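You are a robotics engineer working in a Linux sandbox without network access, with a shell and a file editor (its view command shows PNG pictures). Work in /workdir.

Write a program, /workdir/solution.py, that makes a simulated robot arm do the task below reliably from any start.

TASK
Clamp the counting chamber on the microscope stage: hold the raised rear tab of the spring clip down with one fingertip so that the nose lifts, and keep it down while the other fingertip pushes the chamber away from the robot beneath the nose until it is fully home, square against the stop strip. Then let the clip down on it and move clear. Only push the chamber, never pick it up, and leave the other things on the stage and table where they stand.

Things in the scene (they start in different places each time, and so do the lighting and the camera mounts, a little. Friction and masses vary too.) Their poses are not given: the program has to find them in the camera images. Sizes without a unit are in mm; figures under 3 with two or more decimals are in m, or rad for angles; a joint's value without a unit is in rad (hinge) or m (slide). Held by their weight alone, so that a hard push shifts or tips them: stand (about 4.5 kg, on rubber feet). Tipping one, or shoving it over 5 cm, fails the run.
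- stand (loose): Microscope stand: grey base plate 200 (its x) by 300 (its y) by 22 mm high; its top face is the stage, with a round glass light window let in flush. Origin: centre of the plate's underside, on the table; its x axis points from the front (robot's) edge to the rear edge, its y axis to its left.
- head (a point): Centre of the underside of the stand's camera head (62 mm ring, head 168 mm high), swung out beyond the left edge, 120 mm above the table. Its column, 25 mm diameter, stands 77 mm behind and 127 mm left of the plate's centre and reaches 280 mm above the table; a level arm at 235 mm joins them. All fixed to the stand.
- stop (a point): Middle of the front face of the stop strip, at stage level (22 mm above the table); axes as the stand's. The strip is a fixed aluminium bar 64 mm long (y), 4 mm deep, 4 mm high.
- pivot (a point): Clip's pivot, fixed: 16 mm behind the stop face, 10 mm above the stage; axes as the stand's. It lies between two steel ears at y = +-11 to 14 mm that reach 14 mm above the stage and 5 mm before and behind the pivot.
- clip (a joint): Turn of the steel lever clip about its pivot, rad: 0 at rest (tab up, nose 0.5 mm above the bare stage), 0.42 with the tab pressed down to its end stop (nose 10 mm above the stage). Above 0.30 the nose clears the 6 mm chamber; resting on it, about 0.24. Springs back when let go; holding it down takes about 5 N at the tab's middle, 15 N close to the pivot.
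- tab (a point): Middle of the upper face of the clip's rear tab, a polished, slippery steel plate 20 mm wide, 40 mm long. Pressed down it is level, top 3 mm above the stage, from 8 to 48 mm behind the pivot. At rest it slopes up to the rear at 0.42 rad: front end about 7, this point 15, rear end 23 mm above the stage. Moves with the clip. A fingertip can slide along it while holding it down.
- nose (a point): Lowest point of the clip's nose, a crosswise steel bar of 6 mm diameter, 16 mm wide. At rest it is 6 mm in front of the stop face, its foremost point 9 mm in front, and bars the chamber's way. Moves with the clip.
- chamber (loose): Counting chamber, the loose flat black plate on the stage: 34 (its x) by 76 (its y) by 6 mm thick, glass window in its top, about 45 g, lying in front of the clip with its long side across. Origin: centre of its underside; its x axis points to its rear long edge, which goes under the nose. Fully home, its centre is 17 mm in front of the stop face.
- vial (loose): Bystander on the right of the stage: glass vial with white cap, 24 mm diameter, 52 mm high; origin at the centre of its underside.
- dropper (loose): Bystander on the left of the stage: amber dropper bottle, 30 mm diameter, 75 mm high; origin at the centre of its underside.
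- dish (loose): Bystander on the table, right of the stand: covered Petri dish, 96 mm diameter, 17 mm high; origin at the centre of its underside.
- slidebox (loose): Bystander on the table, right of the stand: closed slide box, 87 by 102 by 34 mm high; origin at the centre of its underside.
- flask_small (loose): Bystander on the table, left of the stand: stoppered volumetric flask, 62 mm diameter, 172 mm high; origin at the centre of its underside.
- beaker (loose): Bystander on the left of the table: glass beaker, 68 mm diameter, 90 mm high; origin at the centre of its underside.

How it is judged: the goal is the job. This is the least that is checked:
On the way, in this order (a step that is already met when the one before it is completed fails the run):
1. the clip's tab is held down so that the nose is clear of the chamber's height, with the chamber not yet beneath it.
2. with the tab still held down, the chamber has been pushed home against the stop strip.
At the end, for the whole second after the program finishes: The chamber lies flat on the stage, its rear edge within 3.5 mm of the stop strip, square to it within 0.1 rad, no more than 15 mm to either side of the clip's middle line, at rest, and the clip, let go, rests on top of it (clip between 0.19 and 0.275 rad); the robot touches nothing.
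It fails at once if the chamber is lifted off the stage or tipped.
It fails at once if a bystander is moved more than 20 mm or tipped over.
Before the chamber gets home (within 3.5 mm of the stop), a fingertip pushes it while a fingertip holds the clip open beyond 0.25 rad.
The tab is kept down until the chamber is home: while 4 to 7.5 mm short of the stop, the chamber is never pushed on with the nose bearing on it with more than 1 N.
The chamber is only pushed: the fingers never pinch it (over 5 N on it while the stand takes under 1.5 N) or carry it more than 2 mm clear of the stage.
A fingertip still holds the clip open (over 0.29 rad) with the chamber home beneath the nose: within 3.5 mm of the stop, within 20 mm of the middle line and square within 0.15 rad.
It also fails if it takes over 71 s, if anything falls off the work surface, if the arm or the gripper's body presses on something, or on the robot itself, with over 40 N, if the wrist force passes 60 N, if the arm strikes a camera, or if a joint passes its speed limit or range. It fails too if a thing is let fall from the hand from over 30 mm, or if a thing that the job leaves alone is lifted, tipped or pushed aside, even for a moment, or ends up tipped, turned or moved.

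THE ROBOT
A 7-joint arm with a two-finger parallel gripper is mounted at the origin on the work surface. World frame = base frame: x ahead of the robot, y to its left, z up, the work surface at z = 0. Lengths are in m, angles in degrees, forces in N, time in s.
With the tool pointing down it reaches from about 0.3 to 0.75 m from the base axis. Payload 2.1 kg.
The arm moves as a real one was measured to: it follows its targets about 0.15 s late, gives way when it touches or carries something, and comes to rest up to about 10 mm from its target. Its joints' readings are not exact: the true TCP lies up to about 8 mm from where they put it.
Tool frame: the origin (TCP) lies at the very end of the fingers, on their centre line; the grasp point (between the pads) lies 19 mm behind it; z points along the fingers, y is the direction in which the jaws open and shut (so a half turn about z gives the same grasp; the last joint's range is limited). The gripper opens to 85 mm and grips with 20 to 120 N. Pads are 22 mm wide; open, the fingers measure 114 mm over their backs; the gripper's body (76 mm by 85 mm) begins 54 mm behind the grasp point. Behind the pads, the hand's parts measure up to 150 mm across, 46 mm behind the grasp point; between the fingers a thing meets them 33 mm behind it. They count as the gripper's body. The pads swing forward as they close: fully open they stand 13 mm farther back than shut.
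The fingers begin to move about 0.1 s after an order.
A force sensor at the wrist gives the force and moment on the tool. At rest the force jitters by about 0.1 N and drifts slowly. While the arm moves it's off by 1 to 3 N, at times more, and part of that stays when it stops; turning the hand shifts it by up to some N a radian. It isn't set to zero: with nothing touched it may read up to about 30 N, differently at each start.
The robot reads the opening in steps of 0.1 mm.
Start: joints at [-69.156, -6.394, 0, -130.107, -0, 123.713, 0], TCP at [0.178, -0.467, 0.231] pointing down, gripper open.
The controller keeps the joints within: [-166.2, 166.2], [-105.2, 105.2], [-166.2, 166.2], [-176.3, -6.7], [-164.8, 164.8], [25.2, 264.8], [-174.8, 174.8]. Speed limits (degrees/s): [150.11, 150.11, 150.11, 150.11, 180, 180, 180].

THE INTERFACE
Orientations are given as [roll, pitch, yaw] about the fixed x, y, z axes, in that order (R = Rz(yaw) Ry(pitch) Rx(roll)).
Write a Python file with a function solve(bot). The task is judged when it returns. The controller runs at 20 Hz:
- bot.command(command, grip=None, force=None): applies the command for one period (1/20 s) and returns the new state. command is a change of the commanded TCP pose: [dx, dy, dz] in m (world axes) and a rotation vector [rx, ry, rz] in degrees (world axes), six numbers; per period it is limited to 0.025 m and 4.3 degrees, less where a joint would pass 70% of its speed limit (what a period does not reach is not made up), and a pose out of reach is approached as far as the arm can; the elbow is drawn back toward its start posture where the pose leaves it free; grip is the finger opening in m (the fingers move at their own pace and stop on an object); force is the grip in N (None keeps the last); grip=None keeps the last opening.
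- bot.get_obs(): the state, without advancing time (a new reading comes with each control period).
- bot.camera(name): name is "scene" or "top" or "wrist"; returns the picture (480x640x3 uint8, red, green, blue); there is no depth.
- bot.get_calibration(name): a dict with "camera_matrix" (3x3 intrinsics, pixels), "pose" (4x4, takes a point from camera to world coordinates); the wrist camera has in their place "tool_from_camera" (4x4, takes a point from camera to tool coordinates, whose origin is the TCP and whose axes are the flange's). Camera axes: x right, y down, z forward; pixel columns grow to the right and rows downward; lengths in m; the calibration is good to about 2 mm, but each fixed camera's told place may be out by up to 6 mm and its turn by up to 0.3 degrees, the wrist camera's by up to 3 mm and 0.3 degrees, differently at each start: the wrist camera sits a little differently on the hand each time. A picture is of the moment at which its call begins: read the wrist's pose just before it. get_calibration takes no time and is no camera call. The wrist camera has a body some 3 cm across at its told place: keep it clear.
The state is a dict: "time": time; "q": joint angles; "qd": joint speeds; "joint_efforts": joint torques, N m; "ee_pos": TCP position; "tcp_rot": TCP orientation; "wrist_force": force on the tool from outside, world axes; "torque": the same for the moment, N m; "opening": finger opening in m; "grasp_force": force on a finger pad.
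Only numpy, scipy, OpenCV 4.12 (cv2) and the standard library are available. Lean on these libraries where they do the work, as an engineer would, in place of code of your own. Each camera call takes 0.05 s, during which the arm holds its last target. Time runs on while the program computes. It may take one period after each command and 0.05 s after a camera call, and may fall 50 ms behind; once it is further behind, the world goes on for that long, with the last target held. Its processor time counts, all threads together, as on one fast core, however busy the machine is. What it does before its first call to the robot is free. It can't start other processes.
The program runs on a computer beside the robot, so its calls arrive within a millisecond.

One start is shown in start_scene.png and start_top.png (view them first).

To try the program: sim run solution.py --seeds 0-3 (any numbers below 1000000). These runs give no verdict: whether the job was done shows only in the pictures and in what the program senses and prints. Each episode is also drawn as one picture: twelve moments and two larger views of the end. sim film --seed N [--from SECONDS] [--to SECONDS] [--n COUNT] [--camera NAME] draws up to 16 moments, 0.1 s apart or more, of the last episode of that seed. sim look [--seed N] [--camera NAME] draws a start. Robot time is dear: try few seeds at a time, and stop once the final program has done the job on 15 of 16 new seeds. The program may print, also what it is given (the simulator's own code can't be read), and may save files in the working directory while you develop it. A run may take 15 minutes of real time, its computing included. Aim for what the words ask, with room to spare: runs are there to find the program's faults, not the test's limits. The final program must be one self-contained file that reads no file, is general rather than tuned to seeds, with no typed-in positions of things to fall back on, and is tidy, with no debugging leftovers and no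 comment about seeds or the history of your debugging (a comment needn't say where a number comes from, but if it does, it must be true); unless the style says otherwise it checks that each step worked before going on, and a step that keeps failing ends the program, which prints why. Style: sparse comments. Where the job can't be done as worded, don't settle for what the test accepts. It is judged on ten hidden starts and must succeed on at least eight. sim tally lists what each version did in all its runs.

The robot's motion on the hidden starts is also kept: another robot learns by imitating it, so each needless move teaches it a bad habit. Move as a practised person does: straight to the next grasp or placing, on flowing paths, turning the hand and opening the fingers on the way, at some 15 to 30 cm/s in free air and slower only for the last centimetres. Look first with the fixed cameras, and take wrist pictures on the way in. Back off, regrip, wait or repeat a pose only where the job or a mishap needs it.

View /workdir/start_scene.png

View /workdir/start_top.png

```bash
cd /workdir; ls -la; sim --help; sim run --help; sim look --help; sim film --help; nproc
```

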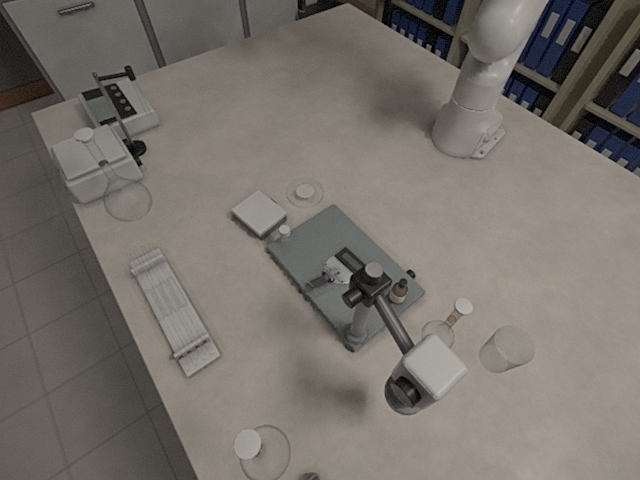

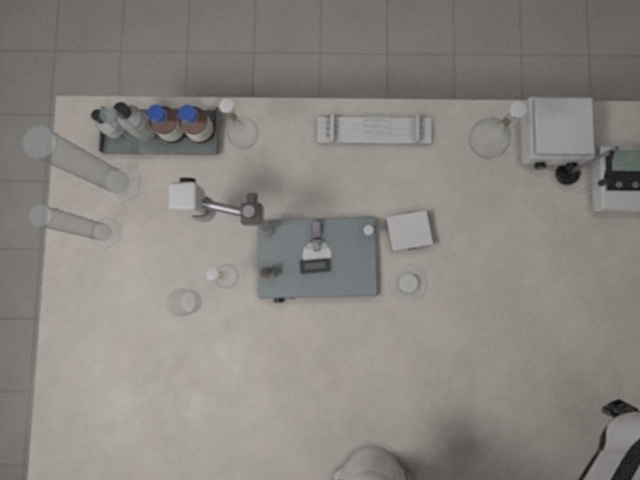

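```text
total 768
drwxr-xr-x  3 agent agent   4096 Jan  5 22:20 .
drwxr-xr-x 23 root  root    4096 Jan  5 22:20 ..
drwxr-xr-x  2 agent agent   4096 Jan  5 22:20 pics
-rw-r--r--  1 agent agent 400244 Jan  1  1970 start_scene.png
-rw-r--r--  1 agent agent 370535 Jan  1  1970 start_top.png
usage: sim [-h] {run,look,film,tally} ...

positional arguments:
  {run,look,film,tally}

options:
  -h, --help            show this help message and exit
usage: sim run [-h] [--seeds SEEDS] [--film] program

positional arguments:
  program

options:
  -h, --help     show this help message and exit
  --seeds SEEDS
  --film
usage: sim look [-h] [--seed SEED] [--camera CAMERA]

options:
  -h, --help       show this help message and exit
  --seed SEED
  --camera CAMERA
usage: sim film [-h] [--seed SEED] [--from START] [--to STOP] [--n N]
                [--camera CAMERA]

options:
  -h, --help       show this help message and exit
  --seed SEED
  --from START
  --to STOP
  --n N
  --camera CAMERA
4
```

```bash
cd /workdir; for s in 1 2 3 4 5 6 7 8; do sim look --seed $s --camera top; done; sim look --seed 1 --camera wrist; ls pics
cat > probe.py <<'E'
import numpy as np, cv2, pickle
def solve(bot):
    np.set_printoptions(precision=4,suppress=True)
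    print(bot.get_obs())
    for n in ("scene","top","wrist"):
        print(n,bot.get_calibration(n))
E
sim run probe.py --seeds 0; python3 -c "import cv2,scipy,matplotlib;print(1)"
```

```text
picture: /workdir/pics/look_1.png
picture: /workdir/pics/look_2.png
picture: /workdir/pics/look_3.png
picture: /workdir/pics/look_4.png
picture: /workdir/pics/look_5.png
picture: /workdir/pics/look_6.png
picture: /workdir/pics/look_7.png
picture: /workdir/pics/look_8.png
picture: /workdir/pics/look_9.png
look_1.png
look_2.png
look_3.png
look_4.png
look_5.png
look_6.png
look_7.png
look_8.png
look_9.png
seed 0: ran (1.3 s)
  peaks (forces smoothed over 0.04 s; joint_speed as a share of its limit): {'wrist_N': 0.05, 'joint_speed': 0.0}
  printed:
    {'time': 0.0, 'q': array([ -69.1574,   -6.4352,    0.0027, -130.158 ,   -0.    ,  123.7028,
              0.0027]), 'qd': array([-0.0989, -0.0233, -0.0713,  0.0179,  0.0483,  0.1494,  0.0076]), 'joint_efforts': array([ -0.0176, -26.7324,  -0.09  ,  22.9209,   0.6604,   2.4234,
            -0.0129]), 'ee_pos': array([ 0.1778, -0.4669,  0.2313]), 'tcp_rot': array([179.9997,   0.0201, -69.1574]), 'wrist_force': array([  3.7639,   7.3184, -12.2638]), 'torque': array([ 0.2288, -0.0093,  0.0626]), 'grasp_force': 0.0, 'opening': 0.085386}
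    scene {'camera_matrix': array([[358.118 ,   0.    , 316.0518],
           [  0.    , 358.118 , 237.9537],
           [  0.    ,   0.    ,   1.    ]]), 'pose': array([[-0.8276,  0.4799, -0.2912,  0.7889],
           [ 0.5613,  0.7143, -0.4181,  0.4055],
           [ 0.0074, -0.5094, -0.8605,  0.7256],
           [ 0.    ,  0.    ,  0.    ,  1.    ]])}
    top {'camera_matrix': array([[494.0253,   0.    , 331.0438],
           [  0.    , 494.0253, 241.5973],
           [  0.    ,   0.    ,   1.    ]]), 'pose': array([[-0.0073, -0.9931,  0.1167,  0.4542],
           [-1.    ,  0.0071, -0.0028,  0.0842],
           [ 0.002 , -0.1167, -0.9932,  1.2293],
           [ 0.    ,  0.    ,  0.    ,  1.    ]])}
    wrist {'camera_matrix': array([[420.8917,   0.    , 313.9003],
           [  0.    , 420.8917, 232.1713],
           [  0.    ,   0.    ,   1.    ]]), 'tool_from_camera': array([[ 0.0008,  0.9553,  0.2956, -0.076 ],
           [-1.    ,  0.0004,  0.0016,  0.0106],
           [ 0.0014, -0.2956,  0.9553, -0.1429],
           [ 0.    ,  0.    ,  0.    ,  1.    ]])}
1 run
Traceback (most recent call last):
  File "<string>", line 1, in <module>
    import cv2,scipy,matplotlib;print(1)
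    ^^^^^^^^^^^^^^^^^^^^^^^^^^^
ModuleNotFoundError: No module named 'matplotlib'
```

```bash
cd /workdir; python3 -c "
import cv2,numpy as np
I=[cv2.imread(f'pics/look_{i}.png') for i in range(1,9)];print(I[0].shape)
T=[cv2.resize(i[160:340,200:460],None,fx=2,fy=2,interpolation=cv2.INTER_CUBIC) for i in I]+[cv2.resize(cv2.imread('start_top.png')[160:340,200:460],None,fx=2,fy=2)]
cv2.imwrite('m.png',np.vstack([np.hstack(T[i:i+3]) for i in (0,3,6)]))"
```

View /workdir/m.png

View /workdir/pics/look_9.png

```text
(480, 640, 3)
```

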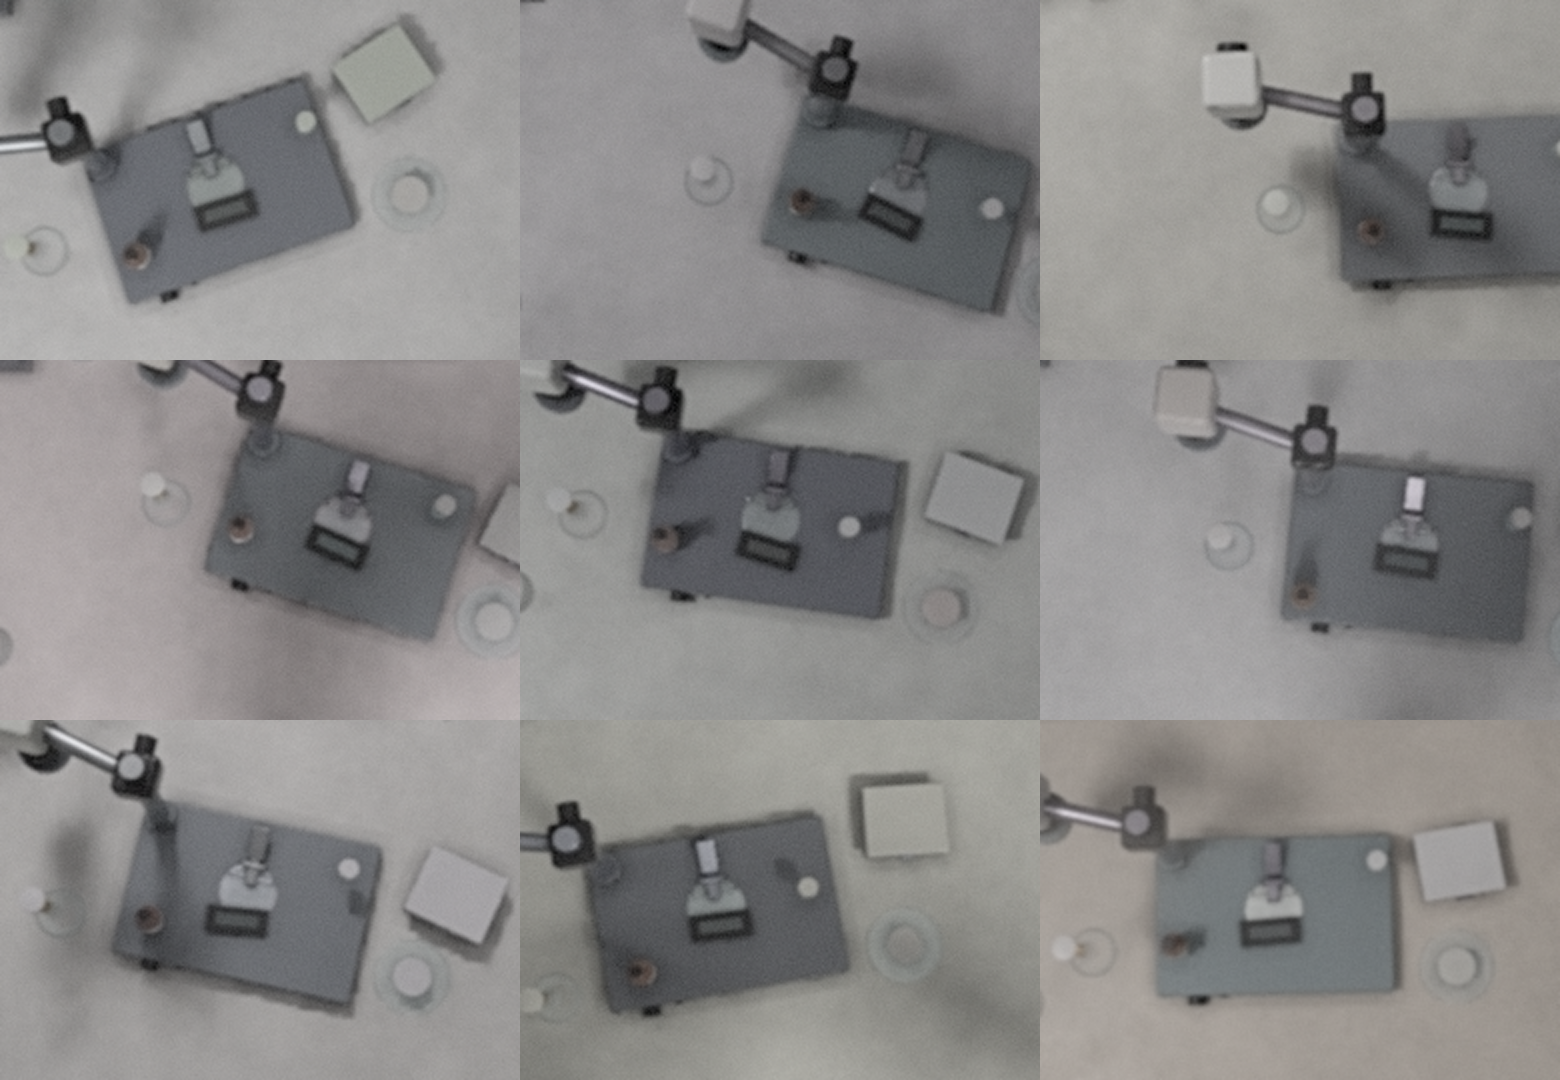

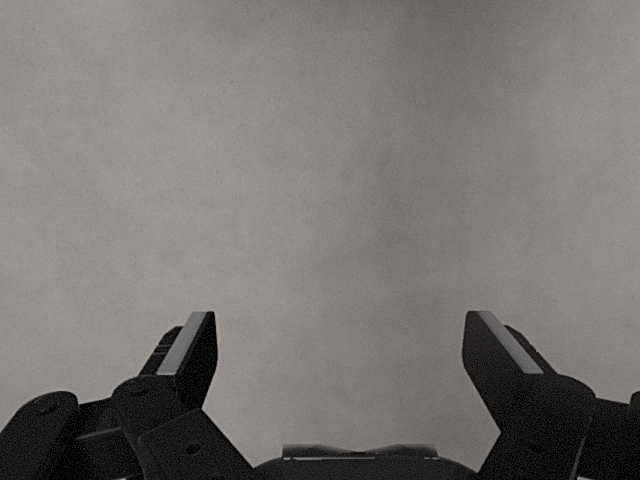

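```bash
cd /workdir; mkdir -p d; cat > base.py <<'E'
import cv2
import numpy as np
from scipy.ndimage import map_coordinates
from scipy.optimize import least_squares
from scipy.spatial.transform import Rotation as Rot

cv2.setNumThreads(1)
STAGE_Z = 0.022

def frame(x, y, z, yaw):
    T = np.eye(4)
    c, s = np.cos(yaw), np.sin(yaw)
    T[:2, :2] = [[c, -s], [s, c]]
    T[:3, 3] = x, y, z
    return T

def rectify(gray, K, cam, plane, half, res):
    P = K @ (np.linalg.inv(cam) @ plane)[:3][:, [0, 1, 3]]
    H = P @ np.array([[res, 0, -half[0]], [0, res, -half[1]], [0, 0, 1]])
    size = tuple(int(round(2 * h / res)) + 1 for h in half)
    return cv2.warpPerspective(gray, H, size, flags=cv2.INTER_LINEAR | cv2.WARP_INVERSE_MAP, borderMode=cv2.BORDER_REPLICATE)

def find_dark_rectangle(gray, K, cam, around, reach, size, yaws, res, band):
    best = (-np.inf, None)
    hx, hy = (int(round(s / 2 / res)) for s in size)
    b = band // 2 + 1
    half = (reach[0] + (hx + b) * res, reach[1] + (hy + b) * res)
    for yaw in yaws:
        plane = around @ frame(0, 0, 0, yaw)
        flat = rectify(gray, K, cam, plane, half, res)
        ends, sides = cv2.blur(flat, (band, 2 * hy + 1)), cv2.blur(flat, (2 * hx + 1, band))
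        h, w = flat.shape
        def at(img, dx, dy):
            return img[hy + b + dy:h - hy - b + dy, hx + b + dx:w - hx - b + dx]
        steps = np.array([at(ends, s * (hx + b), 0) - at(ends, s * (hx - b), 0) for s in (-1, 1)]
                         + [at(sides, 0, s * (hy + b)) - at(sides, 0, s * (hy - b)) for s in (-1, 1)])
        score = steps.min(0) + 0.5 * steps.mean(0)
        _, top, _, (u, v) = cv2.minMaxLoc(score)
        if top > best[0]:
            best = (top, plane @ frame(u * res - reach[0], v * res - reach[1], 0, 0))
    return best

def log_gray(rgb):
    return np.log(cv2.cvtColor(rgb, cv2.COLOR_RGB2GRAY).astype(np.float32) + 10)

def survey(rgb, K, cam):
    g = cv2.GaussianBlur(log_gray(rgb), (0, 0), 0.7)
    s0, stand = find_dark_rectangle(g, K, cam, frame(0.55, 0, STAGE_Z, 0), (0.3, 0.4), (0.2, 0.3), np.radians(np.arange(-45, 46, 3)), 0.005, 3)
    s1, stand = find_dark_rectangle(g, K, cam, stand, (0.016, 0.016), (0.2, 0.3), np.radians(np.arange(-3, 3.1, 0.5)), 0.002, 3)
    s2, ch = find_dark_rectangle(g, K, cam, stand @ frame(-0.02, 0, 0.006, 0), (0.06, 0.06), (0.034, 0.076), np.radians(np.arange(-30, 31, 2)), 0.001, 3)
    return stand, ch, (s0, s1, s2)
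def yaw_of(T): return np.arctan2(T[1,0],T[0,0])
E
cat > t1.py <<'E'
from base import *
import time
K=np.array([[494.0253,0,331.0438],[0,494.0253,241.5973],[0,0,1]]);P=np.array([[-0.0073,-0.9931,0.1167,0.4542],[-1,0.0071,-0.0028,0.0842],[0.002,-0.1167,-0.9932,1.2293],[0,0,0,1]])
for f in [f'pics/look_{i}.png' for i in range(1,9)]+['start_top.png']:
    t=time.time();s,c,sc=survey(cv2.imread(f)[...,::-1].copy(),K,P);r=np.linalg.inv(s)@c
    print(s[:2,3].round(3),np.degrees(yaw_of(s)).round(1),r[:2,3].round(3),np.degrees(yaw_of(r)).round(),np.round(sc,2),time.time()-t)
E
python3 t1.py
```

```text
[0.565 0.131] 20.5 [-0.028  0.005] -4.0 [0.45 0.32 0.33] 0.03886675834655762
[ 0.547 -0.062] -15.0 [-0.021  0.007] -10.0 [0.32 0.22 0.41] 0.037467241287231445
[ 0.548 -0.116] -0.5 [-0.029  0.004] -4.0 [0.4  0.24 0.42] 0.03626585006713867
[ 0.587 -0.015] -16.5 [-0.022 -0.001] -6.0 [0.27 0.19 0.41] 0.03614640235900879
[0.597 0.091] -8.0 [-0.036  0.004] -10.0 [0.52 0.33 0.4 ] 0.036452531814575195
[ 0.565 -0.048] -8.0 [-0.017  0.001] -2.0 [0.28 0.17 0.26] 0.03508114814758301
[0.573 0.096] -12.5 [-0.026  0.011] 6.0 [0.4  0.24 0.38] 0.03428220748901367
[0.563 0.164] 10.0 [-0.019 -0.004] -2.0 [0.41 0.26 0.35] 0.0361018180847168
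[0.557 0.113] 1.5 [-0.02   0.009] 2.0 [0.29 0.19 0.34] 0.035674095153808594
```

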